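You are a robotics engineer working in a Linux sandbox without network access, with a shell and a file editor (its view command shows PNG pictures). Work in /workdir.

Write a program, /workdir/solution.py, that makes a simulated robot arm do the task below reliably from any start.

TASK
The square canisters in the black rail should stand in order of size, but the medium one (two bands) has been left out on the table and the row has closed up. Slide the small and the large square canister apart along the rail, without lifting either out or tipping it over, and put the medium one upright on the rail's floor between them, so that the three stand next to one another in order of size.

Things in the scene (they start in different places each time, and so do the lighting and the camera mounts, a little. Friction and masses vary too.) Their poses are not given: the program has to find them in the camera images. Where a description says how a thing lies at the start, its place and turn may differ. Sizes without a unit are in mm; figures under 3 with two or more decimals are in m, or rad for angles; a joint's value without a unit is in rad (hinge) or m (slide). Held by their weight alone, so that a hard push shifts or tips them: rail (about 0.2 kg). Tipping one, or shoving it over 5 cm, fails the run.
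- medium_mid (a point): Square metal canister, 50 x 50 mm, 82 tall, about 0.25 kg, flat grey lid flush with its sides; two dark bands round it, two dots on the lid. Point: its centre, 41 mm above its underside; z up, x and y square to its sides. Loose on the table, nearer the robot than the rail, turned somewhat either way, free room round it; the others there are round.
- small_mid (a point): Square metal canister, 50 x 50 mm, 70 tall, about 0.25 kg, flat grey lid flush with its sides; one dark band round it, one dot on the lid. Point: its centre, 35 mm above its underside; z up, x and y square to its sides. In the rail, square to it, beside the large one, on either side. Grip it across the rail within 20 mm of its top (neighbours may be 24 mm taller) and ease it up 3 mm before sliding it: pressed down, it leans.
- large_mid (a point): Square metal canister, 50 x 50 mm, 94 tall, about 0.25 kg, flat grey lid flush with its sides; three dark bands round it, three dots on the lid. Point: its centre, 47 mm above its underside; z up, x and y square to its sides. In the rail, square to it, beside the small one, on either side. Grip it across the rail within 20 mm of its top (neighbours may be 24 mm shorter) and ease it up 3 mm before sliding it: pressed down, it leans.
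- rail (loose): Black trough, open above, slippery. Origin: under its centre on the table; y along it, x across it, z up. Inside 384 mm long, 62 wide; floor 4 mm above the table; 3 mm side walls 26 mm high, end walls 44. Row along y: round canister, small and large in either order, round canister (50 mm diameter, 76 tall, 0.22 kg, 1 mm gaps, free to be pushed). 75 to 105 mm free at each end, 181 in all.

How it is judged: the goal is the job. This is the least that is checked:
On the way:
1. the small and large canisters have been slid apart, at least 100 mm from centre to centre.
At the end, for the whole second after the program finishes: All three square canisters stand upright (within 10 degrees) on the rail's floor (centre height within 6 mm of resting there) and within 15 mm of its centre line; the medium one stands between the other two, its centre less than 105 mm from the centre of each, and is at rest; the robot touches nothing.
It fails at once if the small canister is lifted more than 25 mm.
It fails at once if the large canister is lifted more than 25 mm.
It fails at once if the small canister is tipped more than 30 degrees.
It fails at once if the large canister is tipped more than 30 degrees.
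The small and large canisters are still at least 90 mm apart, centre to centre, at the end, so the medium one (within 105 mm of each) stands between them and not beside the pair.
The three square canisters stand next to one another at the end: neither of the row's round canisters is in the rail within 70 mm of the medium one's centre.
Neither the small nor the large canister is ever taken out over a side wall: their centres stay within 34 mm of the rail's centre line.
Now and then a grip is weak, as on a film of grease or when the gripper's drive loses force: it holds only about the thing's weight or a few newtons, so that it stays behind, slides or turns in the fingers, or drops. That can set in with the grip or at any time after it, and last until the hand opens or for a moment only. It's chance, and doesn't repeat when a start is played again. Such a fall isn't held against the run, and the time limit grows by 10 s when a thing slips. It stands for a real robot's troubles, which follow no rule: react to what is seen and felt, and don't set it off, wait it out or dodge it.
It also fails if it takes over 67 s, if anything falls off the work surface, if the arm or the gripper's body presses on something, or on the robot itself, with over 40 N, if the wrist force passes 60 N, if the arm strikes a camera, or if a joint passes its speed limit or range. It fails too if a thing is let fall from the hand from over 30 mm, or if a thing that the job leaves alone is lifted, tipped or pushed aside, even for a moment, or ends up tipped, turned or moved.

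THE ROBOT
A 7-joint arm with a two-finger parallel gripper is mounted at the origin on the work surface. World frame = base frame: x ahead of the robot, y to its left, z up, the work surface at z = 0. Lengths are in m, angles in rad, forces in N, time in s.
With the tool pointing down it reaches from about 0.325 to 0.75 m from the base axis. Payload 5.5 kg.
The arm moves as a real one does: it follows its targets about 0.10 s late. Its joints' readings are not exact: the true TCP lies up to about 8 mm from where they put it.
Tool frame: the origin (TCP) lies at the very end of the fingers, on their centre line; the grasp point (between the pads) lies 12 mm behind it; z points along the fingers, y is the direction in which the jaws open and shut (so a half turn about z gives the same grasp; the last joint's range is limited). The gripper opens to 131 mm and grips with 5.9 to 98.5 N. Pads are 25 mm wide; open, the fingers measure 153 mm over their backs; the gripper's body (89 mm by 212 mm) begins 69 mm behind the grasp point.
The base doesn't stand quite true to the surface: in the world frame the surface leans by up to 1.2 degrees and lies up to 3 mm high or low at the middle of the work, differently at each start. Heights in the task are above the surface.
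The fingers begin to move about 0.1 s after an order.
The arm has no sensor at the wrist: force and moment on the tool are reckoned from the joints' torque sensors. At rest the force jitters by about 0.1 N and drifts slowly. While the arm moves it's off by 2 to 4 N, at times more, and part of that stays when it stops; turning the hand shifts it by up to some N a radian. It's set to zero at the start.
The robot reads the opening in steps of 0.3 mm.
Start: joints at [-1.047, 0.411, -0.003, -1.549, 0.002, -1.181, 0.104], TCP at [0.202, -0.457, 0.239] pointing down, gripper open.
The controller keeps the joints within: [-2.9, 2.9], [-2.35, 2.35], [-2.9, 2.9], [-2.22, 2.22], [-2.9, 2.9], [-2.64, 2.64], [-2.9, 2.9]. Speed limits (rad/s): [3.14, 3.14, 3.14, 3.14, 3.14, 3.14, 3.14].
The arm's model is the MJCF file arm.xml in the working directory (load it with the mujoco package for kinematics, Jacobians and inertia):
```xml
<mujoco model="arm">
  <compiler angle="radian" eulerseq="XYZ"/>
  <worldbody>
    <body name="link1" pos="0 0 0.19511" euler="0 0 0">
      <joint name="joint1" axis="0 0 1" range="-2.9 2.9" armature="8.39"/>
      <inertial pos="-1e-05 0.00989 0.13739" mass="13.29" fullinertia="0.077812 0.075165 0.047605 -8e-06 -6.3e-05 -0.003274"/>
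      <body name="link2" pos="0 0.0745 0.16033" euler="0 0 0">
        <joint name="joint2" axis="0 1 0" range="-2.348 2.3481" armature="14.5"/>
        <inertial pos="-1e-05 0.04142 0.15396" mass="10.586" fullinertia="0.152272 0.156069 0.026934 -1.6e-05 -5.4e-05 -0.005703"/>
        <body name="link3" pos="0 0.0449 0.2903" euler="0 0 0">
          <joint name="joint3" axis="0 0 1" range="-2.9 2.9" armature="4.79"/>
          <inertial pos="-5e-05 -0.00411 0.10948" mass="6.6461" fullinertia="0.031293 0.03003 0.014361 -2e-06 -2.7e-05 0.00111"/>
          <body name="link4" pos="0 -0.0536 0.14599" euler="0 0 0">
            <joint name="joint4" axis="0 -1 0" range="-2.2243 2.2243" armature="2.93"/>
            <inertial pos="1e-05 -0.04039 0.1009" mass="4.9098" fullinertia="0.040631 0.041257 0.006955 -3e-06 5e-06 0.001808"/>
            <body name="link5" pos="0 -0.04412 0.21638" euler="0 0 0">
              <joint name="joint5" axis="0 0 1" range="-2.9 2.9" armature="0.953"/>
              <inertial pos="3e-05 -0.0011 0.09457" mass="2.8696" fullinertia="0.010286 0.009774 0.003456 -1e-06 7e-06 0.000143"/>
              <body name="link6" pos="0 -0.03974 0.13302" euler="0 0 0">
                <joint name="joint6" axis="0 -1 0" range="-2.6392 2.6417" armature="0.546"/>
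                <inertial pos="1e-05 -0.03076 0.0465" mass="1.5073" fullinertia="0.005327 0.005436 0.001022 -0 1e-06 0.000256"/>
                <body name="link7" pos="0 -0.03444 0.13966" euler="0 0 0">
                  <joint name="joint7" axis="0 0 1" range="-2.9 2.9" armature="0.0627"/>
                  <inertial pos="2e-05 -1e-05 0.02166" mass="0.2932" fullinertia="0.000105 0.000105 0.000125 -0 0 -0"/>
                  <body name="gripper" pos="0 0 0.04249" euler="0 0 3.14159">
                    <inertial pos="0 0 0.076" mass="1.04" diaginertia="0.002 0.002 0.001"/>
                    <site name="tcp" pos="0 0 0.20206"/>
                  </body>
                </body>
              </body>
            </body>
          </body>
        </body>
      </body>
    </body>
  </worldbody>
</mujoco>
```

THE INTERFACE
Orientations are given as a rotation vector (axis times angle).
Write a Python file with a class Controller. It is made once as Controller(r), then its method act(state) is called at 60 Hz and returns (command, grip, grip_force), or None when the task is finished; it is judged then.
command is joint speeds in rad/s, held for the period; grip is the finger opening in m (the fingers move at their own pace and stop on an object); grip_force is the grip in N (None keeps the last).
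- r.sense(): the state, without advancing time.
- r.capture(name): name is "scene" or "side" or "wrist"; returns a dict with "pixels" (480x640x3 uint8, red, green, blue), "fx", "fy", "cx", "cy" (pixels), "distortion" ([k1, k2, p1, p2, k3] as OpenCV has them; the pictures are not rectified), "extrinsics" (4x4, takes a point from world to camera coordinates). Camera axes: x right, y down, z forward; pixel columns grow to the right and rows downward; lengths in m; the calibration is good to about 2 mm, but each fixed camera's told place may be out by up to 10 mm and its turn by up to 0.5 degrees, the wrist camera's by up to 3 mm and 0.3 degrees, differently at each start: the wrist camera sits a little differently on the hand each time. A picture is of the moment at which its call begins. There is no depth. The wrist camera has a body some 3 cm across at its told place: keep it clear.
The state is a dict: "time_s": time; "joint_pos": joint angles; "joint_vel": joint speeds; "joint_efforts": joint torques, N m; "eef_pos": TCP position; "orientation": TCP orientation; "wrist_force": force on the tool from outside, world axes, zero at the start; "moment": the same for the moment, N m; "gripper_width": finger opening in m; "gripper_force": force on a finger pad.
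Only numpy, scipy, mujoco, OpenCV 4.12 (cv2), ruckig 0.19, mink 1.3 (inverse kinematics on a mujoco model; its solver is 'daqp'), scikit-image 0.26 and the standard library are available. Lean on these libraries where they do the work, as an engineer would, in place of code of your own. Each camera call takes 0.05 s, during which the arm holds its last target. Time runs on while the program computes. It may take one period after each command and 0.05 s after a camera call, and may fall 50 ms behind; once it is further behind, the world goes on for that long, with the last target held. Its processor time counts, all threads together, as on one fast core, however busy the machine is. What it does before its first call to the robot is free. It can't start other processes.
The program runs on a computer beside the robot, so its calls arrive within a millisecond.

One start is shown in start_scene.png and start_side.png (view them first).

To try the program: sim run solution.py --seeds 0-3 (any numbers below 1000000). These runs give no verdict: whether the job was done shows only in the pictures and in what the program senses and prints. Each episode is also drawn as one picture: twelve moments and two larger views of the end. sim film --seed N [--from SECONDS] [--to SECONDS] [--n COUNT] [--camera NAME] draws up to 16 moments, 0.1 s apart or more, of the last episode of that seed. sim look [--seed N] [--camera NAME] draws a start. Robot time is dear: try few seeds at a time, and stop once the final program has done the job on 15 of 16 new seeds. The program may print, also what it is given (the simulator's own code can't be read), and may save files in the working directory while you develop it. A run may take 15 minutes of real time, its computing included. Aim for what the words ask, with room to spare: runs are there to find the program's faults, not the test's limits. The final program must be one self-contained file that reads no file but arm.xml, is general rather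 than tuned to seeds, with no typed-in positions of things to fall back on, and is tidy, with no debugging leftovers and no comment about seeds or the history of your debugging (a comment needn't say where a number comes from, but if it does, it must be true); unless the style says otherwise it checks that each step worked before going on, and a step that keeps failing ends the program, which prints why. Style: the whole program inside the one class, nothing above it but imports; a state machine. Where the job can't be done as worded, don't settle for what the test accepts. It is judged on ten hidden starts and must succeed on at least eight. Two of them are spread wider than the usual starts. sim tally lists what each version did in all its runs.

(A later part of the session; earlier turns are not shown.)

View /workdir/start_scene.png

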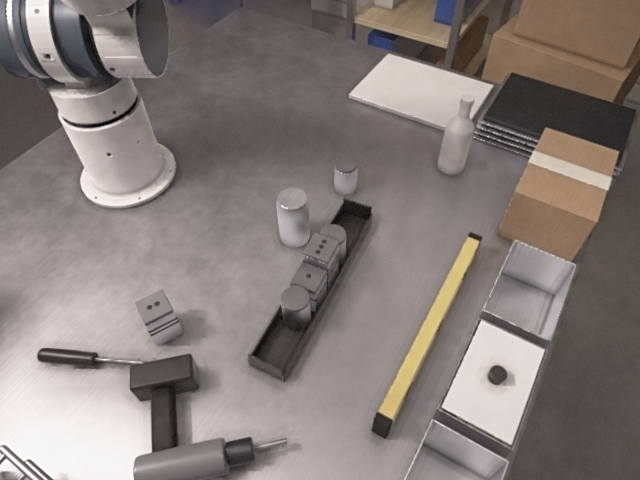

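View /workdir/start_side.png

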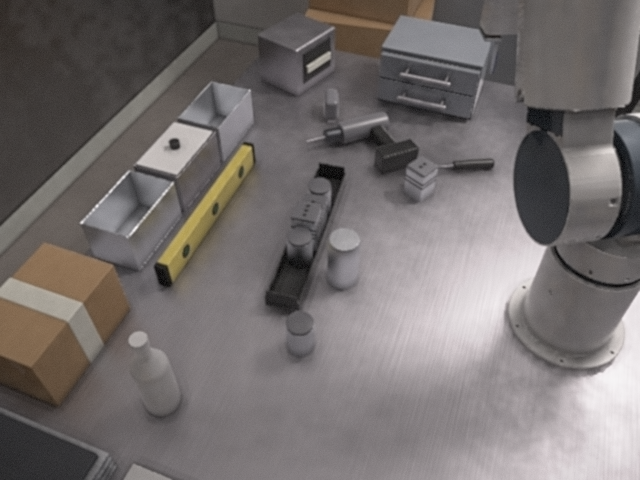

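```bash
cd /workdir; cat > solution.py <<'E'
import collections

import cv2
import mink
import mujoco
import numpy as np
import ruckig
from scipy.sparse.csgraph import connected_components
from scipy.spatial.distance import cdist
from scipy.spatial.transform import Rotation


class Controller:
    """Opens the row of canisters and puts the medium one into the gap.

    A state machine. Each state is a generator that yields joint speeds and returns the name
    of the next state. Canisters are found by the dots on their lids, with the wrist camera.
    A hand pose is (x, y, z, yaw, pitch); at pitch 0 the fingers point straight down.
    """

    class GiveUp(Exception):
        """The job cannot go on; the message says why."""

    Lid = collections.namedtuple("Lid", "kind pos yaw")

    DT = 1 / 60
    LAG_TICKS = 6

    # The things. A canister's kind is the number of dots on its lid.
    SMALL, MEDIUM, LARGE = 1, 2, 3
    NAME = {SMALL: "small", MEDIUM: "medium", LARGE: "large"}
    HEIGHT = {SMALL: 0.070, MEDIUM: 0.082, LARGE: 0.094}
    SIDE = 0.050
    DOT_SIZE, DOT_PITCH = 0.009, 0.013
    RAIL_FLOOR, RAIL_WALL, RAIL_HALF_WIDTH = 0.004, 0.026, 0.034

    # The plan.
    SPREAD, SPREAD_TOLERANCE = 0.111, 0.003     # small to large, centre to centre
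    SLIDE_DEPTH, CARRY_DEPTH = 0.024, 0.031     # finger tips below the lid
    EASE_UP = 0.003
    HOVER_Z, TRAVEL_Z, SURVEY_Z = 0.150, 0.190, 0.340
    OPEN_WIDE, OPEN = 0.131, 0.076
    GRIP_FORCE = 45.0
    SURVEY_XY = ((0.55, -0.15), (0.55, 0.13), (0.47, 0.25), (0.47, 0.0), (0.47, -0.25),
                 (0.62, -0.1), (0.62, 0.15))
    VIEW_SHIFTS = ((0, 0, 0), (0.03, 0.04, 0.03), (-0.05, -0.04, 0.03), (-0.03, 0.06, 0.08))
    MAX_VISITS = {"survey": 4, "inspect_row": 10, "slide": 7, "pick": 5, "place": 5}

    def __init__(self, r):
        self.robot = r
        model = mujoco.MjModel.from_xml_path("arm.xml")
        self.arm = mink.Configuration(model)
        self.hand_task = mink.FrameTask("tcp", "site", 1.0, 0.5, lm_damping=1e-4)
        self.posture_task = mink.PostureTask(model, [0, 0, 0.02, 0, 0, 0, 0], gain=0.05)
        self.posture_task.set_target(np.zeros(model.nq))
        self.limits = [mink.ConfigurationLimit(model),
                       mink.VelocityLimit(model, {f"joint{i}": 2.4 for i in range(1, 8)})]

        self.sensed = r.sense()
        self.arm.update(self.sensed["joint_pos"])
        self.recent_q = collections.deque([self.arm.q], maxlen=self.LAG_TICKS + 1)
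        hand_x = Rotation.from_rotvec(self.sensed["orientation"]).apply([1, 0, 0])
        self.pose = np.r_[self.sensed["eef_pos"], np.arctan2(hand_x[1], hand_x[0]), 0.0]
        self.opening = self.OPEN_WIDE

        self.mount_error = np.zeros(3)   # of the wrist camera, in the tool frame
        self.calibrated = False
        self.lids = {}                   # kind -> Lid, as last seen
        self.rail_point = None           # on the rail's centre line, at floor height
        self.rail_yaw = None             # along the rail, from the large to the small canister
        self.slot = None                 # where the medium canister is to stand
        self.held_at = None              # the gripped lid's centre in the tool frame

        self.visits = collections.Counter()
        self.state = "survey"
        self.routine = self.enter()

    # ------------------------------------------------------------------ state machine

    def act(self, state):
        self.sensed = state
        while self.state != "done":
            try:
                return next(self.routine), self.opening, self.GRIP_FORCE
            except StopIteration as finished:
                self.state = finished.value
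            except self.GiveUp as reason:
                print(f"Giving up in state '{self.state}': {reason}")
                self.state = "done"
            self.routine = self.enter()
        return None

    def enter(self):
        self.visits[self.state] += 1
        if self.visits[self.state] > self.MAX_VISITS.get(self.state, np.inf):
            raise self.GiveUp("this step keeps failing")
        return (yield from getattr(self, "state_" + self.state)())

    def state_survey(self):
        """Look over the table from high up until all three lids have been seen."""
        self.opening = self.OPEN_WIDE
        seen = []
        for x, y in self.SURVEY_XY:
            yield from self.move([x, y, self.SURVEY_Z], yaw=0.0)
            yield from self.wait(0.2)
            seen += self.find_lids(self.picture())
            for large in self.of_kind(seen, self.LARGE):
                small = self.nearest(seen, self.SMALL, large.pos, 0.16, beyond=0.035)
                medium = self.nearest(seen, self.MEDIUM, large.pos, np.inf, beyond=0.035)
                if small and medium:
                    self.lids = {lid.kind: lid for lid in (small, medium, large)}
                    self.rail_yaw = self.bearing(small.pos - large.pos)
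                    return "inspect_row" if self.calibrated else "calibrate"
        raise self.GiveUp("the three square canisters are not all to be seen standing")

    def state_calibrate(self):
        """Find the camera's offset on the hand: turning the wrist must not move a lid."""
        self.opening = self.OPEN_WIDE
        for shift in self.VIEW_SHIFTS:
            over = np.r_[self.lids[self.LARGE].pos[:2], self.HOVER_Z] + shift
            views = []
            for yaw in (self.rail_yaw - np.sign(self.rail_yaw) * np.pi / 2, self.rail_yaw):
                yield from self.move(over, yaw=yaw)
                yield from self.wait(0.35)
                view = self.picture()
                views.append((view, self.nearest(self.find_lids(view), self.LARGE, over, 0.1)))
            (view_a, lid_a), (view_b, lid_b) = views
            if lid_a and lid_b:
                turn = (view_a["hand"] - view_b["hand"])[:2, :2]
                error = np.linalg.solve(turn, (lid_b.pos - lid_a.pos)[:2])
                if np.linalg.norm(error) < 0.008:
                    self.mount_error[:2] = error
                    self.calibrated = True
                    return "inspect_row"
        raise self.GiveUp("the wrist camera could not be calibrated on the large lid")

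    def state_inspect_row(self):
        """Measure the row and decide whether the gap is ready."""
        yield from self.measure_row()
        small, large = (self.lids[kind].pos for kind in (self.SMALL, self.LARGE))
        if self.slot is None or self.spread_error() < self.SPREAD_TOLERANCE:
            self.slot = (small + large) / 2
        return "pick" if self.spread_error() < self.SPREAD_TOLERANCE else "slide"

    def state_slide(self):
        """Slide whichever canister is farther from its place beside the slot."""
        along = self.heading(self.rail_yaw)
        goals = {kind: self.on_rail(self.slot) + side * along * self.SPREAD / 2
                 for kind, side in ((self.SMALL, 1), (self.LARGE, -1))}
        kind = max(goals, key=lambda k: abs((goals[k] - self.lids[k].pos) @ along))
        lid = self.lids[kind]
        start = lid.pos - [0, 0, self.SLIDE_DEPTH]
        end = np.r_[goals[kind][:2], start[2]]
        up = np.array([0, 0, self.EASE_UP])

        if (yield from self.grasp(lid, start, self.rail_yaw)):
            yield from self.move(start + up, speed=0.03)
            yield from self.wait(0.15)
            stages = int(np.ceil(np.linalg.norm(end - start) / 0.012))
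            for point in np.linspace(start, end, stages + 1)[1:]:
                yield from self.move(point + up, speed=0.06)
                if self.slip(kind) > 0.005 or self.force_change() > 15:
                    print(f"The {self.NAME[kind]} canister slipped or stuck while sliding.")
                    break
            yield from self.wait(0.1)
            yield from self.move(self.pose[:3] - up, speed=0.02)
            yield from self.wait(0.15)
            self.lids[kind] = lid._replace(pos=np.r_[self.pose[:2], lid.pos[2]])
        yield from self.release(self.HOVER_Z)
        return "inspect_row"

    def state_pick(self):
        """Take the medium canister off the table."""
        self.opening = self.OPEN
        yield from self.move(np.r_[self.pose[:2], self.TRAVEL_Z])
        lid = yield from self.measure_medium()
        if lid is None:
            return "survey"
        grip = lid.pos - [0, 0, self.CARRY_DEPTH]
        if (yield from self.grasp(lid, grip, self.grip_yaw(lid))):
            yield from self.move(grip + [0, 0, 0.012], speed=0.08)
            yield from self.wait(0.15)
            if self.slip(self.MEDIUM) < 0.003:
                return "carry"
            print("The medium canister slipped as it was lifted.")
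            yield from self.move(grip, speed=0.04, force_limit=8)
        yield from self.release(self.HOVER_Z)
        return "pick"

    def state_carry(self):
        """Carry the medium canister over everything else to above the gap."""
        above = self.on_rail(self.slot) - self.held_offset(self.rail_yaw)
        for xy, yaw in ((self.pose[:2], None), (above[:2], self.rail_yaw)):
            yield from self.move(np.r_[xy, self.TRAVEL_Z], yaw=yaw, speed=0.4)
            if not self.holding():
                print("The medium canister was dropped.")
                yield from self.release(self.TRAVEL_Z)
                return "survey"
        return "place"

    def state_place(self):
        """Lower the medium canister into the gap until it stands on the rail's floor."""
        yield from self.wait(0.2)
        lid_at_rest = self.on_rail(self.slot) + [0, 0, self.HEIGHT[self.MEDIUM]]
        goal = lid_at_rest - self.held_offset(self.rail_yaw)
        free = yield from self.move(goal + [0, 0, 0.008], speed=0.1, force_limit=10)
        if free:
            yield from self.wait(0.15)
            yield from self.move(goal - [0, 0, 0.005], speed=0.012, force_limit=4)
        yield from self.release(self.HOVER_Z)
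        return "verify"

    def state_verify(self):
        """Check that the three stand side by side on the rail's floor."""
        lids = yield from self.measure_row()
        middle = (self.lids[self.SMALL].pos + self.lids[self.LARGE].pos) / 2
        medium = self.nearest(lids, self.MEDIUM, middle, 0.012)
        if medium and abs(medium.pos[2] - middle[2]) < 0.005:
            gaps = [1000 * (np.linalg.norm((self.lids[k].pos - medium.pos)[:2]) - self.SIDE)
                    for k in (self.SMALL, self.LARGE)]
            print(f"Done: the three stand in order, {gaps[0]:.0f} and {gaps[1]:.0f} mm apart.")
            return "done"
        return "survey"

    # ------------------------------------------------------------------ handling

    def grasp(self, lid, point, yaw):
        """Come down on a canister and close the hand. Returns whether it is held."""
        self.opening = self.OPEN
        yield from self.move(np.r_[point[:2], max(lid.pos[2] + 0.02, self.pose[2] - 0.02)], yaw=yaw)
        yield from self.wait(0.1)
        if not (yield from self.move(point, speed=0.12, force_limit=12)):
            print(f"The fingers met something on the way to the {self.NAME[lid.kind]} canister.")
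            return False
        yield from self.wait(0.2)
        self.opening = self.SIDE - 0.02
        yield from self.wait_for_fingers()
        self.held_at = self.lid_in_hand(lid.kind, self.to_tool(lid.pos))
        self.held_seen = self.held_at is not None
        if not self.held_seen:
            self.held_at = self.to_tool(lid.pos)
        self.force_at_grip = self.sensed["wrist_force"]
        return self.holding()

    def release(self, height):
        self.opening = self.OPEN
        yield from self.wait_for_fingers()
        yield from self.move(np.r_[self.pose[:2], max(height, self.pose[2])], speed=0.3)

    def holding(self):
        return abs(self.sensed["gripper_width"] - self.SIDE) < 0.005

    def slip(self, kind):
        """How far the canister has moved in the fingers since it was gripped."""
        if not self.holding():
            return np.inf
        if not self.held_seen:
            return 0.0
        now = self.lid_in_hand(kind, self.held_at)
        return np.inf if now is None else np.linalg.norm(now - self.held_at)

    def force_change(self):
        return np.linalg.norm(self.sensed["wrist_force"] - self.force_at_grip)

    def held_offset(self, yaw):
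        """From the TCP to the held lid's centre, in world axes, with the hand at this yaw."""
        return self.hand_rotation(yaw, 0.0).apply(self.held_at * [1, 0, 1])

    def grip_yaw(self, lid):
        """Of the four yaws square to the canister, the reachable one nearest the rail's."""
        yaws = lid.yaw + np.pi / 2 * np.arange(-4, 5)
        yaws = yaws[np.abs(yaws - self.bearing(lid.pos)) < 2.5]
        return yaws[np.argmin(np.abs(yaws - self.rail_yaw))]

    # ------------------------------------------------------------------ motion

    def move(self, position, yaw=None, pitch=0.0, speed=0.6, force_limit=None):
        """Move the hand in a straight line. Returns False if contact stopped it."""
        planner = ruckig.Ruckig(5, self.DT)
        plan, step = ruckig.InputParameter(5), ruckig.OutputParameter(5)
        plan.current_position = list(self.pose)
        plan.target_position = [*position, self.pose[3] if yaw is None else yaw, pitch]
        plan.max_velocity = [speed] * 3 + [1.8, 1.0]
        plan.max_acceleration = [1.2] * 3 + [5.0, 3.0]
        plan.max_jerk = [10.0] * 3 + [30.0, 20.0]
        plan.synchronization = ruckig.Synchronization.Phase
        free_force = self.sensed["wrist_force"][2]
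        result = ruckig.Result.Working
        while result == ruckig.Result.Working:
            if force_limit and self.sensed["wrist_force"][2] - free_force > force_limit:
                yield from self.move(self.sensed["eef_pos"], pitch=self.pose[4])
                return False
            result = planner.update(plan, step)
            step.pass_to_input(plan)
            self.pose = np.array(step.new_position)
            yield self.joint_speeds()
        return True

    def wait(self, seconds):
        for _ in range(round(seconds / self.DT)):
            yield self.joint_speeds()

    def wait_for_fingers(self):
        yield from self.wait(0.2)
        for _ in range(20):
            before = self.sensed["gripper_width"]
            yield from self.wait(0.1)
            if abs(self.sensed["gripper_width"] - before) < 0.0005:
                return

    def joint_speeds(self):
        """One period of inverse kinematics; when nearly still, also trims the standing error."""
        rotation = mink.SO3.from_matrix(self.hand_rotation(*self.pose[3:]).as_matrix())
        self.hand_task.set_target(mink.SE3.from_rotation_and_translation(rotation, self.pose[:3]))
        speeds = mink.solve_ik(self.arm, [self.hand_task, self.posture_task], self.DT, "daqp",
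                               damping=1e-6, limits=self.limits)
        self.arm.integrate_inplace(speeds, self.DT)
        self.recent_q.append(self.arm.q)
        if np.abs(self.recent_q[-1] - self.recent_q[0]).max() < 0.01:
            speeds = speeds + np.clip(2.5 * (self.recent_q[0] - self.sensed["joint_pos"]), -0.02, 0.02)
        return speeds

    # ------------------------------------------------------------------ measuring

    def measure_row(self):
        """Measure the small and large lids and the rail from close by. Returns all lids seen."""
        self.opening = self.OPEN
        middle = (self.lids[self.SMALL].pos + self.lids[self.LARGE].pos) / 2
        along, across = self.heading(self.rail_yaw), self.heading(self.rail_yaw + np.pi / 2)
        over = np.r_[(middle - 0.035 * along - 0.015 * across)[:2], self.HOVER_Z]
        for shift in self.VIEW_SHIFTS:
            yield from self.move(over + shift, yaw=self.rail_yaw)
            yield from self.wait(0.3)
            view = self.picture()
            lids = self.find_lids(view)
            large = self.nearest(lids, self.LARGE, self.lids[self.LARGE].pos, 0.05)
            if large is None:
                continue
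            floor = large.pos[2] - self.HEIGHT[self.LARGE]
            lids = self.find_lids(view, floor)
            small = self.nearest(lids, self.SMALL, self.lids[self.SMALL].pos, 0.05)
            if small:
                self.lids.update({self.SMALL: small, self.LARGE: large})
                self.fit_rail(view, np.r_[(small.pos + large.pos)[:2] / 2, floor],
                              self.bearing(small.pos - large.pos))
                return lids
        raise self.GiveUp("the small and large canisters are not both to be seen in the rail")

    def measure_medium(self):
        """Measure the medium lid from close by; None if it is not where it was."""
        known = self.lids[self.MEDIUM]
        yaw = self.grip_yaw(known)
        over = np.r_[(known.pos - 0.02 * self.heading(yaw))[:2], self.HOVER_Z]
        for shift in self.VIEW_SHIFTS:
            yield from self.move(over + shift, yaw=yaw)
            yield from self.wait(0.35)
            lid = self.nearest(self.find_lids(self.picture()), self.MEDIUM, known.pos, 0.05)
            if lid:
                self.lids[self.MEDIUM] = lid
                return lid
        return None

    def lid_in_hand(self, kind, expected):
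        """The centre of the lid between the fingers, in the tool frame, or None."""
        view = self.picture()
        hand = view["hand"]
        expected = hand[:3, :3] @ expected + hand[:3, 3]
        lid = self.nearest(self.find_lids(view, expected[2] - self.HEIGHT[kind], expected[2]),
                           kind, expected, 0.02)
        return None if lid is None else hand[:3, :3].T @ (lid.pos - hand[:3, 3])

    def spread_error(self):
        between = self.lids[self.SMALL].pos - self.lids[self.LARGE].pos
        return abs(between @ self.heading(self.rail_yaw) - self.SPREAD)

    # ------------------------------------------------------------------ vision

    def picture(self):
        """A wrist picture with the poses of the hand and the camera in the world."""
        state = self.robot.sense()
        shot = self.robot.capture("wrist")
        hand = np.eye(4)
        hand[:3, :3] = Rotation.from_rotvec(state["orientation"]).as_matrix()
        hand[:3, 3] = state["eef_pos"]
        camera = np.linalg.inv(shot["extrinsics"])
        camera[:3, 3] += hand[:3, :3] @ self.mount_error
        grey = cv2.cvtColor(shot["pixels"], cv2.COLOR_RGB2GRAY).astype(np.float32)
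        return {"grey": cv2.GaussianBlur(grey, (0, 0), 1.0) + 1.0, "hand": hand, "camera": camera,
                "matrix": np.array([[shot["fx"], 0, shot["cx"]], [0, shot["fy"], shot["cy"]], [0, 0, 1]]),
                "distortion": np.asarray(shot["distortion"], float)}

    def find_dots(self, view, height):
        """Pixel centres of the dark round spots that are a dot's size at this height."""
        grey = view["grey"]
        size = self.DOT_SIZE * view["matrix"][0, 0] / (view["camera"][2, 3] - height)
        kernel = np.ones((int(1.5 * size) | 1,) * 2, np.uint8)
        darkness = 1 - grey / cv2.morphologyEx(grey, cv2.MORPH_CLOSE, kernel)
        dots = []
        for level in (0.22, 0.32, 0.14, 0.09):
            mask = (darkness > level).astype(np.uint8)
            for outline in cv2.findContours(mask, cv2.RETR_LIST, cv2.CHAIN_APPROX_NONE)[0]:
                if not 1.5 * size < len(outline) < 5 * size:
                    continue
                centre, radius = cv2.minEnclosingCircle(outline)
                blob = cv2.moments(outline)
                if (0.65 * size < 2 * radius < 1.4 * size and blob["m00"] > 0.7 * np.pi * radius ** 2
                        and darkness[round(centre[1]), round(centre[0])] > level
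                        and all(np.hypot(*(dot - centre)) > radius for dot in dots)):
                    dots.append(np.array([blob["m10"], blob["m01"]]) / blob["m00"])
        return np.reshape(dots, (-1, 2))

    def find_lids(self, view, floor=0.0, height=0.088):
        """Group dots into lids. Two or three dots give the lid's height by their spacing;
        a single dot is taken to belong to a canister that stands on `floor`."""
        pixels = self.find_dots(view, height)
        if len(pixels) == 0:
            return []
        eye = view["camera"][:3, 3]
        points = self.to_plane(view, pixels, height)
        linked = np.abs(cdist(points, points) / self.DOT_PITCH - 1) < 0.2
        count, labels = connected_components(linked)
        lids = []
        for label in range(count):
            dots = points[labels == label]
            kind, centre = len(dots), dots.mean(axis=0)
            if kind == self.SMALL:
                scale, yaw = (floor + self.HEIGHT[kind] - eye[2]) / (height - eye[2]), 0.0
            else:
                spans = cdist(dots, dots)
                first, last = np.unravel_index(spans.argmax(), spans.shape)
                scale = (kind - 1) * self.DOT_PITCH / spans.max()
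                yaw = self.bearing(dots[last] - dots[first])
                if kind > self.LARGE or abs(scale - 1) > 0.2:
                    continue
            lids.append(self.Lid(kind, eye + scale * (centre - eye), yaw))
        return lids

    def fit_rail(self, view, point, yaw):
        """Refine the rail's centre line on the outer edges of its dark side walls."""
        along, across = self.heading(yaw), self.heading(yaw + np.pi / 2)
        step = 0.0005
        lengthwise, sideways = np.arange(-0.17, 0.171, 0.004), step * np.arange(-130, 131)
        grid = (point + [0, 0, self.RAIL_WALL - self.RAIL_FLOOR]
                + lengthwise[:, None, None] * along + sideways[None, :, None] * across)
        pixels = self.to_pixels(view, grid.reshape(-1, 3)).reshape(*grid.shape[:2], 2)
        strip = cv2.remap(np.log(view["grey"]), pixels.astype(np.float32), None, cv2.INTER_LINEAR,
                          borderMode=cv2.BORDER_REPLICATE)
        rise = np.clip(np.gradient(strip, axis=1), -0.2, 0.2)
        rows = np.arange(len(lengthwise))[:, None, None]
        slopes, offsets = np.arange(-0.08, 0.081, 0.002), np.arange(-24, 25)
        lines = 130 + offsets + np.rint(lengthwise[:, None, None] * slopes[:, None] / step).astype(int)
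        wall = round(self.RAIL_HALF_WIDTH / step)
        score = (rise[rows, lines + wall] - rise[rows, lines - wall]).mean(axis=0)
        slope, offset = np.unravel_index(score.argmax(), score.shape)
        self.rail_point = point + offsets[offset] * step * across
        self.rail_yaw = yaw + slopes[slope]

    @staticmethod
    def to_plane(view, pixels, height):
        flat = cv2.undistortPoints(pixels.reshape(-1, 1, 2), view["matrix"], view["distortion"])[:, 0]
        rays = np.c_[flat, np.ones(len(flat))] @ view["camera"][:3, :3].T
        eye = view["camera"][:3, 3]
        return eye + rays * (height - eye[2]) / rays[:, 2:]

    @staticmethod
    def to_pixels(view, points):
        local = (points - view["camera"][:3, 3]) @ view["camera"][:3, :3]
        return cv2.projectPoints(local, np.zeros(3), np.zeros(3), view["matrix"], view["distortion"])[0][:, 0]

    # ------------------------------------------------------------------ geometry

    def on_rail(self, point):
        """The nearest point on the centre line of the rail's floor."""
        along = self.heading(self.rail_yaw)
        return self.rail_point + ((point - self.rail_point) @ along) * along

    def to_tool(self, point):
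        return Rotation.from_rotvec(self.sensed["orientation"]).inv().apply(point - self.sensed["eef_pos"])

    @staticmethod
    def of_kind(lids, kind):
        return [lid for lid in lids if lid.kind == kind]

    def nearest(self, lids, kind, point, within, beyond=-1.0):
        """The lid of this kind nearest to a point, seen from above, or None."""
        def distance(lid):
            return np.linalg.norm((lid.pos - point)[:2])
        return min((lid for lid in self.of_kind(lids, kind) if beyond < distance(lid) < within),
                   key=distance, default=None)

    @staticmethod
    def hand_rotation(yaw, pitch):
        return Rotation.from_euler("ZYX", [yaw, pitch, np.pi])

    @staticmethod
    def heading(yaw):
        return np.array([np.cos(yaw), np.sin(yaw), 0.0])

    @staticmethod
    def bearing(vector):
        return np.arctan2(vector[1], vector[0])
E
cat > devtail.txt <<'E'

import pickle,time
np.set_printoptions(precision=4,suppress=True,linewidth=200)
Base=Controller
class Controller(Base):
    def __init__(s,r):
        s.log=[];s.pics=[];super().__init__(r)
    def P(s,*a): print('%.2f'%s.sensed['time_s'],*a)
    def enter(s):
        s.P('>>',s.state); return (yield from super().enter())
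    def picture(s):
        v=super().picture(); s.pics.append((s.sensed['time_s'],s.state,{**v,'grey':v['grey'].clip(0,255).astype(np.uint8)})); return v
    def fit_rail(s,v,p,y):
        super().fit_rail(v,p,y); s.P('row S',s.lids[1].pos,'L',s.lids[3].pos,'Lyaw %.1f'%np.degrees((s.lids[3].yaw-s.rail_yaw+.785)%1.5708-.785),'rail off',(s.rail_point-p)[:2]*1e3,'dyaw %.1f yaw %.1f'%(np.degrees(s.rail_yaw-y),np.degrees(s.rail_yaw)),'spread %.1f'%(1e3*np.linalg.norm((s.lids[1].pos-s.lids[3].pos)[:2])))
    def lid_in_hand(s,k,e):
        o=super().lid_in_hand(k,e); s.P('  inhand',k,None if o is None else (o*1e3).round(1),'exp',(e*1e3).round(1),'w %.1f f %.1f'%(s.sensed['gripper_width']*1e3,s.sensed['gripper_force'])); return o
    def act(s,st):
        s.log.append(np.r_[st['time_s'],s.pose,st['eef_pos'],st['wrist_force'],st['gripper_width'],st['gripper_force']])
        o=super().act(st)
        if o is None:
            name='data/d_%d.pk'%(time.time()*1000%1e8); print(name,'mount',s.mount_error*1e3,'medium',s.lids.get(2))
            pickle.dump((np.array(s.log),s.pics),open(name,'wb'))
        return o
E
cat solution.py devtail.txt > dev.py; sim run dev.py --seeds 1-2
```

```text
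seed 1: ran (30.8 s)
  peaks (forces smoothed over 0.04 s; joint_speed as a share of its limit): {'wrist_N': 17.25, 'joint_speed': 0.57}
  printed:
    0.00 >> survey
    2.77 >> calibrate
    5.90 >> inspect_row
    6.63 row S [0.5253 0.1091 0.0736] L [0.5168 0.1588 0.0976] Lyaw 0.2 rail off [-0.9857 -0.1686] dyaw 0.3 yaw -80.0 spread 50.5
    6.63 >> slide
    8.50   inhand 3 [  0.5  -0.2 -23.4] exp [ -0.4   0.1 -24.2] w 49.8 f 44.8
    9.25   inhand 3 [  0.3  -0.2 -23.1] exp [  0.5  -0.2 -23.4] w 49.8 f 44.8
    9.63   inhand 3 [  0.6  -0.3 -23.4] exp [  0.5  -0.2 -23.4] w 49.8 f 44.8
    10.02   inhand 3 [  0.5  -0.2 -23.3] exp [  0.5  -0.2 -23.4] w 49.8 f 44.8
    11.72 >> inspect_row
    12.38 row S [0.5251 0.1089 0.0732] L [0.5116 0.1896 0.0972] Lyaw 0.1 rail off [-1.4793 -0.2481] dyaw 0.5 yaw -80.0 spread 81.8
    12.38 >> slide
    14.67   inhand 1 [  2.1  -0.2 -24.6] exp [  1.6  -0.1 -24.6] w 49.8 f 44.9
    15.42   inhand 1 [  2.1  -0.2 -24.6] exp [  2.1  -0.2 -24.6] w 49.8 f 44.9
    15.80   inhand 1 [  2.1  -0.3 -24.6] exp [  2.1  -0.2 -24.6] w 49.8 f 44.9
    16.18   inhand 1 [  2.1  -0.3 -24.6] exp [  2.1  -0.2 -24.6] w 49.8 f 44.9
    17.95 >> inspect_row
    18.93 row S [0.5278 0.0776 0.0727] L [0.5117 0.1898 0.0967] Lyaw 0.1 rail off [0. 0.] dyaw 1.8 yaw -80.0 spread 113.3
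    18.93 >> pick
    22.70   inhand 2 None exp [ -0.5  -0.2 -31.4] w 49.8 f 44.9
    23.25 >> carry
    24.90 >> place
    28.68 >> verify
    29.45 row S [0.5278 0.0777 0.0726] L [0.5117 0.1899 0.0966] Lyaw 0.4 rail off [0. 0.] dyaw 1.8 yaw -80.0 spread 113.3
    Done: the three stand in order, 8 and 5 mm apart.
    data/d_17169705.pk mount [1.5322 1.6546 0.    ] medium Lid(kind=2, pos=array([0.3636, 0.2251, 0.0869]), yaw=np.float64(2.2594354998889323))
seed 2: ran (41.82 s)
  peaks (forces smoothed over 0.04 s; joint_speed as a share of its limit): {'wrist_N': 20.73, 'joint_speed': 0.57}
  printed:
    0.00 >> survey
    1.42 >> calibrate
    4.55 >> inspect_row
    5.25 row S [ 0.6077 -0.0544  0.0687] L [ 0.5989 -0.1053  0.0927] Lyaw -0.1 rail off [0. 0.] dyaw 0.0 yaw 80.3 spread 51.6
    5.25 >> slide
    7.15   inhand 3 [ -1.2  -0.2 -23.2] exp [ -0.1  -0.1 -23.7] w 49.8 f 45.0
    7.90   inhand 3 [ -1.5  -0.1 -22.6] exp [ -1.2  -0.2 -23.2] w 49.8 f 45.0
    8.28   inhand 3 [ -1.6  -0.1 -22.5] exp [ -1.2  -0.2 -23.2] w 49.8 f 45.0
    8.67   inhand 3 [ -1.7  -0.1 -22.2] exp [ -1.2  -0.2 -23.2] w 49.8 f 45.0
    10.38 >> inspect_row
    11.07 row S [ 0.6079 -0.0544  0.0677] L [ 0.5945 -0.1356  0.0917] Lyaw -0.3 rail off [0. 0.] dyaw -0.2 yaw 80.4 spread 82.3
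    11.07 >> slide
    13.42   inhand 1 [ -0.8  -0.  -23.9] exp [  1.6  -0.2 -23.9] w 49.8 f 45.0
    14.17   inhand 1 [ -0.8  -0.1 -23.9] exp [ -0.8  -0.  -23.9] w 49.8 f 45.0
    14.55   inhand 1 [ -0.8  -0.  -23.9] exp [ -0.8  -0.  -23.9] w 49.8 f 45.0
    14.93   inhand 1 [ -0.8  -0.  -23.9] exp [ -0.8  -0.  -23.9] w 49.8 f 45.0
    16.72 >> inspect_row
    17.72 row S [ 0.6163 -0.0231  0.0675] L [ 0.5943 -0.1356  0.0915] Lyaw -0.1 rail off [-1.9628  0.3837] dyaw 1.5 yaw 80.4 spread 114.6
    17.72 >> slide
    20.12   inhand 1 [ -1.5  -0.  -25. ] exp [  1.4   0.4 -25. ] w 49.8 f 45.0
    20.77   inhand 1 [ -1.5   0.  -25. ] exp [ -1.5  -0.  -25. ] w 49.8 f 45.0
    22.55 >> inspect_row
    23.55 row S [ 0.6144 -0.0237  0.0664] L [ 0.5942 -0.1362  0.0904] Lyaw -0.1 rail off [-0.9843  0.1767] dyaw 0.5 yaw 80.3 spread 114.2
    23.55 >> slide
    25.95   inhand 1 [ -2.6   0.2 -25.2] exp [  0.9   0.5 -25.2] w 49.8 f 45.0
    26.55   inhand 1 [ -2.6   0.2 -25.2] exp [ -2.6   0.2 -25.2] w 49.8 f 45.0
    28.33 >> inspect_row
    29.33 row S [ 0.6147 -0.0242  0.0665] L [ 0.5943 -0.1361  0.0905] Lyaw -0.3 rail off [-0.9837  0.1797] dyaw 0.7 yaw 80.3 spread 113.7
    29.33 >> pick
    33.30   inhand 2 [  0.8  -0.2 -33.7] exp [  1.1  -0.4 -31.3] w 49.8 f 45.0
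    33.85   inhand 2 [  0.5  -0.2 -33.2] exp [  0.8  -0.2 -33.7] w 49.8 f 45.0
    33.85 >> carry
    35.62 >> place
    39.67 >> verify
    40.47 row S [ 0.6146 -0.0243  0.0681] L [ 0.5943 -0.1354  0.0921] Lyaw 0.1 rail off [-0.9837  0.1797] dyaw 0.7 yaw 80.3 spread 112.9
    Done: the three stand in order, 6 and 7 mm apart.
    data/d_17202009.pk mount [ 3.0549 -1.4191  0.    ] medium Lid(kind=2, pos=array([0.5347, 0.1004, 0.0769]), yaw=np.float64(1.432299321634688))
seed 1 drawn, picture: /workdir/pics/film_9_1.png
seed 2 drawn, picture: /workdir/pics/film_9_2.png
2 run
```

View /workdir/pics/film_9_2.png

```bash
cd /workdir; cat > show.py <<'E'
import pickle,sys,cv2,numpy as np
L,P=pickle.load(open(sys.argv[1],'rb'))
idx=[int(a) for a in sys.argv[2:]] or range(len(P))
I=[]
for i in idx:
    t,s,v=P[i]; g=v['grey'].copy(); cv2.putText(g,f'{i} {t:.1f} {s}',(10,460),0,1,255,2); I.append(g)
n=4 if len(I)>6 else 3
while len(I)%n: I.append(I[0]*0)
m=np.vstack([np.hstack(I[i:i+n]) for i in range(0,len(I),n)])
if n==4: m=cv2.resize(m,None,fx=.7,fy=.7,interpolation=cv2.INTER_AREA)
cv2.imwrite('m0.png',m)
E
python show.py data/d_17169705.pk; python -c "import matplotlib" ; python - <<'E'
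import pickle,numpy as np
np.set_printoptions(precision=1,suppress=True,linewidth=200)
L,P=pickle.load(open('/workdir/data/d_17202009.pk','rb'))
for l in L[(L[:,0]>33)&(L[:,0]<39.5)][::4]: print('%.2f'%l[0],l[1:4]*1e3,(l[6:9]-l[1:4])*1e3,l[9:12],'%.1f %.1f'%(l[12]*1e3,l[13]))
E
```

View /workdir/m0.png

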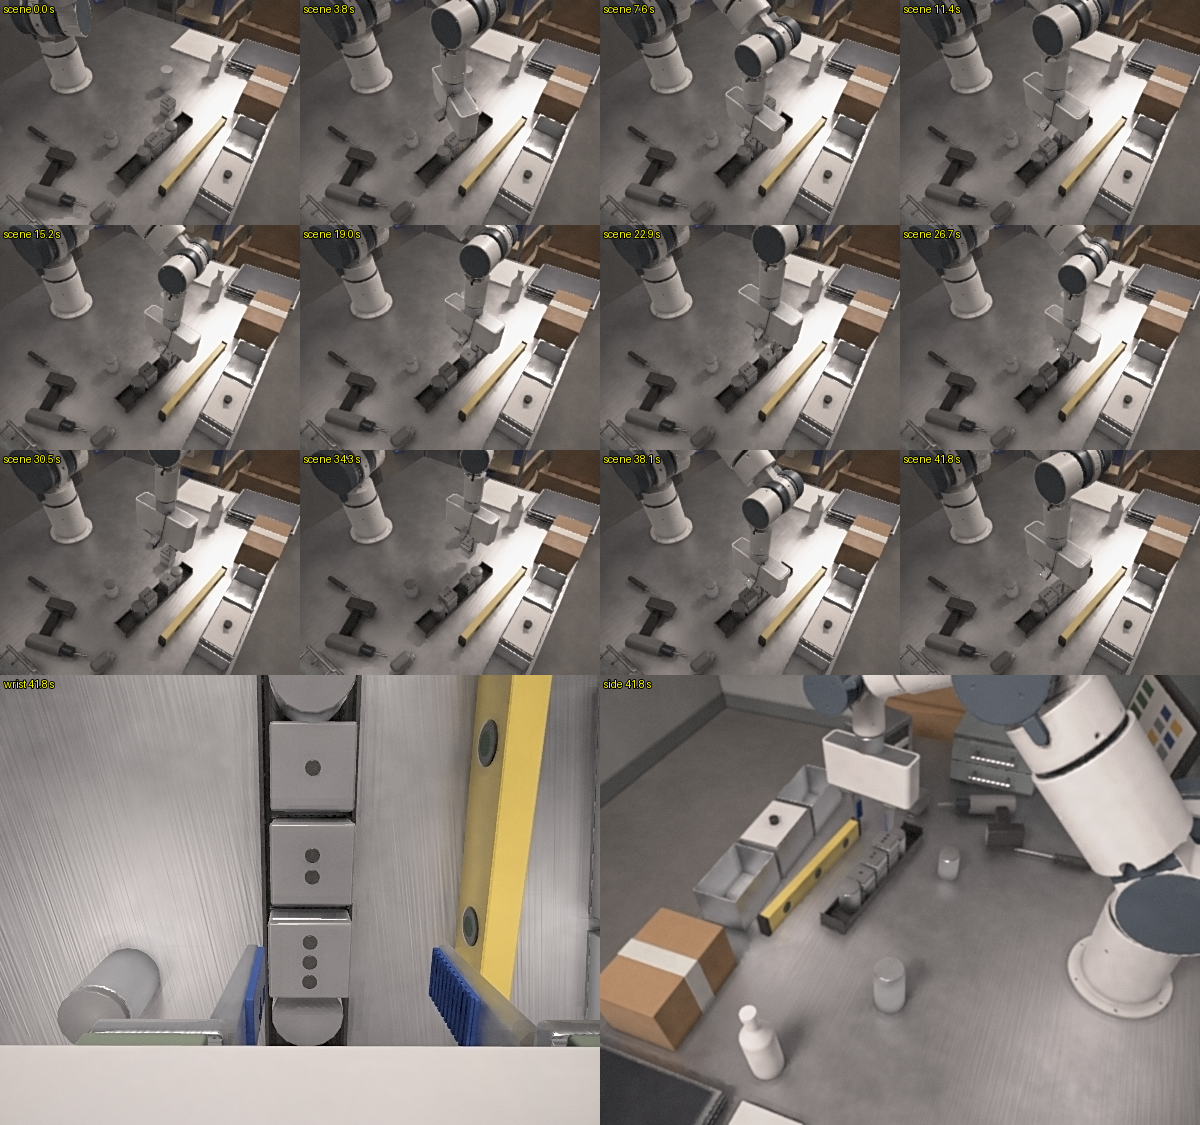

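```text
33.02 [534.7 100.4  45.9] [ 0.3 -1.2 -0.4] [-2.   1.4  0.5] 75.2 0.0
33.08 [534.7 100.4  45.9] [ 0.2 -1.2 -0.5] [-2.7  1.5  1. ] 64.8 0.0
33.15 [534.7 100.4  45.9] [ 0.1 -1.2 -0.3] [-6.   0.7  0.9] 50.4 0.1
33.22 [534.7 100.4  45.9] [ 0.3 -1.3 -0.4] [-3.8  1.2  3.4] 49.8 45.0
33.28 [534.7 100.4  45.9] [ 0.3 -1.3 -0.3] [-3.7  0.8  2.1] 49.8 45.0
33.40 [534.7 100.4  46.1] [ 0.4 -1.1 -0.2] [-3.3  1.1 -3.7] 49.8 45.0
33.47 [534.7 100.4  48.4] [ 0.7 -1.  -1.9] [-2.6  1.5 -3.6] 49.8 45.0
33.53 [534.7 100.4  52.9] [ 0.3 -0.9 -5.1] [-2.9  2.5 -4.1] 49.8 45.0
33.60 [534.7 100.4  56.8] [-1.5 -0.3 -5.8] [-2.   1.5 -1.6] 49.8 45.0
33.67 [534.7 100.4  57.9] [-2.3  0.1 -2.6] [-3. -0. -3.] 49.8 45.0
33.73 [534.7 100.4  57.9] [-1.   0.3  0.5] [-1.5  0.8 -1.4] 49.8 45.0
33.80 [534.7 100.4  57.9] [0.2 0.8 1.4] [-1.1  2.2 -1.7] 49.8 45.0
33.92 [534.7 100.4  57.9] [0.5 0.8 1.7] [-2.2  0.6 -2.6] 49.8 45.0
33.98 [534.7 100.4  58.8] [0.9 1.1 0.8] [-1.4  0.1 -3.8] 49.8 45.0
34.05 [534.7 100.4  63.5] [ 0.5  1.5 -3.7] [-0.3  1.6 -3.6] 49.8 45.0
34.12 [534.7 100.4  73.3] [ -1.2   1.2 -12.6] [-1.6  0.9 -5.1] 49.8 45.0
34.18 [534.7 100.4  88.5] [ -3.2   0.5 -21.5] [-3.6  1.5 -6.5] 49.8 45.0
34.25 [534.7 100.4 108.4] [ -2.7   0.7 -27.8] [-1.4  1.4 -5.6] 49.8 45.0
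34.32 [534.7 100.4 130.4] [ -2.2   0.8 -31.1] [-1.5  1.  -3.1] 49.8 45.0
34.38 [534.7 100.4 151.5] [ -1.3   0.9 -30.1] [-1.2  1.6 -3.2] 49.8 45.0
34.45 [534.7 100.4 168.9] [ -0.3   1.2 -24.9] [-2.5 -0.1 -2.6] 49.8 45.0
34.52 [534.7 100.4 181. ] [  0.7   1.4 -17.3] [-1.8  2.7 -1.3] 49.8 45.0
34.58 [534.7 100.4 187.7] [ 1.2  1.5 -9.5] [-2.6  2.2 -0.1] 49.8 45.0
34.65 [534.7 100.4 189.9] [ 1.2  1.5 -2.9] [-3.6  1.2 -0.7] 49.8 45.0
34.72 [534.7 100.4 190. ] [1.  1.4 0.3] [-1.7  0.5 -2.3] 49.8 45.0
34.78 [535.   99.4 190. ] [-0.6  2.2 -0.1] [-3.7  0.2 -4. ] 49.8 45.0
34.85 [536.8  94.8 190. ] [-2.8  6.6  0. ] [-3.4  0.4 -2.6] 49.8 45.0
34.92 [540.5  84.9 190. ] [-5.1 15.8  0.9] [-3.1  2.9 -3.3] 49.8 45.0
34.98 [546.3  69.7 190. ] [-7.2 23.6  2.4] [-5.2  5.1 -1.2] 49.8 45.0
35.05 [554.1  49.2 190. ] [-9.2 30.1  3. ] [-1.3  2.7 -1.5] 49.8 45.0
35.12 [563.5  24.3 190. ] [-11.7  36.4   2.7] [-3.4  3.6 -3. ] 49.8 45.0
35.18 [573.6  -2.2 190. ] [-12.6  39.2   2.8] [-1.3  3.5 -2.5] 49.8 45.0
35.25 [583.1 -27.4 190. ] [-12.2  37.4   2.7] [-1.3  2.7 -2.6] 49.8 45.0
35.32 [591.1 -48.4 190. ] [-10.4  31.5   2.4] [-1.1  1.1 -2.4] 49.8 45.0
35.38 [597.1 -64.1 190. ] [-8.1 23.2  1.8] [-3.1 -1.  -3.3] 49.8 45.0
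35.45 [601.  -74.5 190. ] [-5.7 15.1  1.1] [-2.5  0.5 -2.5] 49.8 45.0
35.52 [602.9 -79.6 190. ] [-3.2  7.7  0.6] [-1.8 -1.7 -3.2] 49.8 45.0
35.58 [603.4 -80.8 190. ] [-1.2  1.9  0.2] [-1.  -1.1 -3.1] 49.8 45.0
35.65 [603.4 -80.8 190. ] [-0.2  0.6  0.1] [-0.8  0.8 -2.3] 49.8 45.0
35.72 [603.4 -80.8 190. ] [0.2 2.1 0.3] [-1.5  2.8 -3.3] 49.8 45.0
35.78 [603.4 -80.8 190. ] [0.3 1.3 0.6] [-1.2  2.2 -1.1] 49.8 45.0
35.85 [603.4 -80.8 189.9] [0.2 0.9 0.6] [-1.4  1.1 -2.1] 49.8 45.0
35.92 [603.4 -80.8 188.3] [0.5 1.9 2.1] [-1.   1.6 -2.5] 49.8 45.0
35.98 [603.4 -80.8 183.3] [0.1 1.2 6.3] [-3.   1.9 -2.1] 49.8 45.0
36.05 [603.4 -80.8 176.7] [ 2.7  0.7 10.4] [-1.4  0.5 -1.5] 49.8 45.0
36.12 [603.4 -80.8 170. ] [ 3.   1.1 10.6] [-2.1  2.3 -1.4] 49.8 45.0
36.18 [603.4 -80.8 163.3] [1.1 0.7 8.8] [-3.1 -0.2 -2.9] 49.8 45.0
36.25 [603.4 -80.8 156.7] [0.4 0.8 8. ] [-2.8  1.8 -2.3] 49.8 45.0
36.32 [603.4 -80.8 150. ] [0.6 1.  7.8] [-2.   2.1 -2.6] 49.8 45.0
36.38 [603.4 -80.8 143.3] [0.6 0.4 8. ] [-4.1  0.8 -2.7] 49.8 45.0
36.45 [603.4 -80.8 136.7] [0.5 0.3 8.1] [-1.7  0.6 -1.4] 49.8 45.0
36.52 [603.4 -80.8 130. ] [0.4 0.  8.2] [-1.1  1.2 -2.6] 49.8 45.0
36.58 [603.4 -80.8 123.3] [ 0.3 -0.4  8.2] [-1.4  0.1 -2.5] 49.8 45.0
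36.65 [603.4 -80.8 116.7] [ 0.3 -0.4  8.2] [-1.5  1.6 -2.1] 49.8 45.0
36.72 [603.4 -80.8 110. ] [ 0.3 -0.4  8.2] [-0.4  1.1 -2.1] 49.8 45.0
36.78 [603.4 -80.8 103.3] [ 0.2 -0.6  8.2] [-0.2  1.  -1.7] 49.8 45.0
36.85 [603.4 -80.8  96.7] [ 0.2 -0.6  8.2] [-2.1  1.8 -2.5] 49.8 45.0
36.92 [603.4 -80.8  90. ] [ 0.2 -0.6  8.2] [-2.   1.4 -2.2] 49.8 45.0
36.98 [603.4 -80.8  83.3] [ 0.2 -0.7  8.2] [-1.7  0.4 -2.1] 49.8 45.0
37.05 [603.4 -80.8  76.7] [ 0.2 -0.6  8.2] [-2.3  2.3 -2.1] 49.8 45.0
37.12 [603.4 -80.8  70. ] [ 0.2 -0.7  8.2] [-1.6  3.2 -1.9] 49.8 45.0
37.18 [603.4 -80.8  63.3] [ 0.2 -0.7  8.2] [-1.3 -0.  -2.6] 49.8 45.0
37.25 [603.4 -80.8  57.1] [ 0.2 -0.7  7.8] [-1.4  3.8 -2.5] 49.8 45.0
37.32 [603.4 -80.8  53.4] [-0.  -0.7  4.9] [-2.6  1.  -2. ] 49.8 45.0
37.38 [603.4 -80.8  52.8] [-0.8 -0.5  0.3] [-2.1  1.8 -4.3] 49.8 45.0
37.45 [603.4 -80.8  52.8] [-1.1 -0.5 -1.5] [-3.1  2.9 -3.8] 49.8 45.0
37.52 [603.4 -80.8  52.8] [-0.1 -0.7 -0.8] [-2.4  0.8 -1.5] 49.8 45.0
37.58 [603.4 -80.8  52.8] [-0.  -0.6 -1. ] [-2.4  1.  -0.7] 49.8 45.0
37.65 [603.4 -80.8  52.1] [-0.2 -0.6 -0.4] [-1.7  0.7 -1.9] 49.8 45.0
37.72 [603.4 -80.8  51.3] [ 0.6 -0.7  0.7] [-0.7  0.7 -1.7] 49.8 45.0
37.78 [603.4 -80.8  50.5] [ 0.2 -0.6  0.9] [-0.9  1.  -2.6] 49.8 45.0
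37.85 [603.4 -80.8  49.7] [ 0.1 -0.7  1.5] [-1.   0.5 -1.2] 49.8 45.0
37.92 [603.4 -80.8  48.9] [ 0.6 -0.7  2.2] [-2.2  1.1 -1.2] 49.8 45.0
37.98 [603.4 -80.8  48.1] [ 0.8 -0.7  2.8] [-2.8  1.3 -1.9] 49.8 45.0
38.05 [603.4 -80.8  47.3] [ 1.2 -0.8  3.4] [-1.7  1.5 -2.4] 49.8 45.0
38.12 [603.4 -80.8  46.5] [ 1.  -0.7  2.8] [-1.9  0.5 -3.6] 49.8 45.0
38.18 [603.4 -80.8  45.7] [ 0.3 -0.7  1.8] [-2.1  1.2 -4.1] 49.8 45.0
38.25 [603.4 -80.8  45.1] [ 0.7 -0.8  2. ] [-3.2  3.2 13.9] 49.8 45.0
38.32 [603.7 -81.1  45.9] [ 0.4 -0.5  1.2] [-5.1  4.2 21. ] 49.8 45.0
38.38 [604.  -81.5  47. ] [ 0.1 -0.   0. ] [-5.2  4.5 20.7] 49.8 45.0
38.45 [604.1 -81.5  47.1] [ 0. -0. -0.] [-5.2  4.1 20.7] 49.8 45.0
38.52 [604.1 -81.5  47.1] [ 0.  0. -0.] [-5.   3.6 20.4] 49.8 45.0
38.58 [604.1 -81.5  47.1] [-0.7  0.3 -1.3] [-2.1  1.9 -0.1] 55.0 0.0
38.65 [604.1 -81.5  47.1] [-1.4  0.6 -2.1] [-3.   2.4  0.1] 67.7 0.0
38.72 [604.1 -81.5  47.1] [-1.4  0.7 -1.7] [-2.1  1.4  0.9] 74.0 0.0
38.78 [604.1 -81.5  47.1] [-2.1  0.9 -2.1] [-2.   2.9 -0.5] 75.5 0.0
38.85 [604.1 -81.5  47.1] [-1.2  0.8 -1.2] [-2.6  1.9  1.1] 75.7 0.0
38.92 [604.1 -81.5  47.1] [-0.4  0.9 -0.9] [-2.3  1.9  0.6] 76.0 0.0
38.98 [604.1 -81.5  47.3] [-0.4  0.8 -1. ] [-2.1  2.5  0.4] 76.0 0.0
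39.05 [604.1 -81.5  49.7] [-0.4  0.2 -3.3] [-2.2  1.9 -0.5] 76.0 0.0
39.12 [604.1 -81.5  56.9] [ -1.5  -0.2 -10.3] [-1.8  1.2 -1.5] 76.0 0.0
39.18 [604.1 -81.5  69.4] [ -3.9  -0.2 -19.9] [-2.5  1.  -2.7] 76.0 0.0
39.25 [604.1 -81.5  86.5] [ -3.9  -0.1 -26.2] [-3.1  1.8 -2.5] 76.0 0.0
39.32 [604.1 -81.5 105.5] [ -2.5  -0.1 -28.4] [-2.6  1.2 -1.9] 76.0 0.0
39.38 [604.1 -81.5 123.4] [ -1.5  -0.3 -26.9] [-2.4 -0.2  0.5] 76.0 0.0
39.45 [604.1 -81.5 137.3] [ -0.4  -0.4 -21.4] [-2.6  1.2 -0.8] 76.0 0.0
Traceback (most recent call last):
  File "<string>", line 1, in <module>
    import matplotlib
ModuleNotFoundError: No module named 'matplotlib'
```

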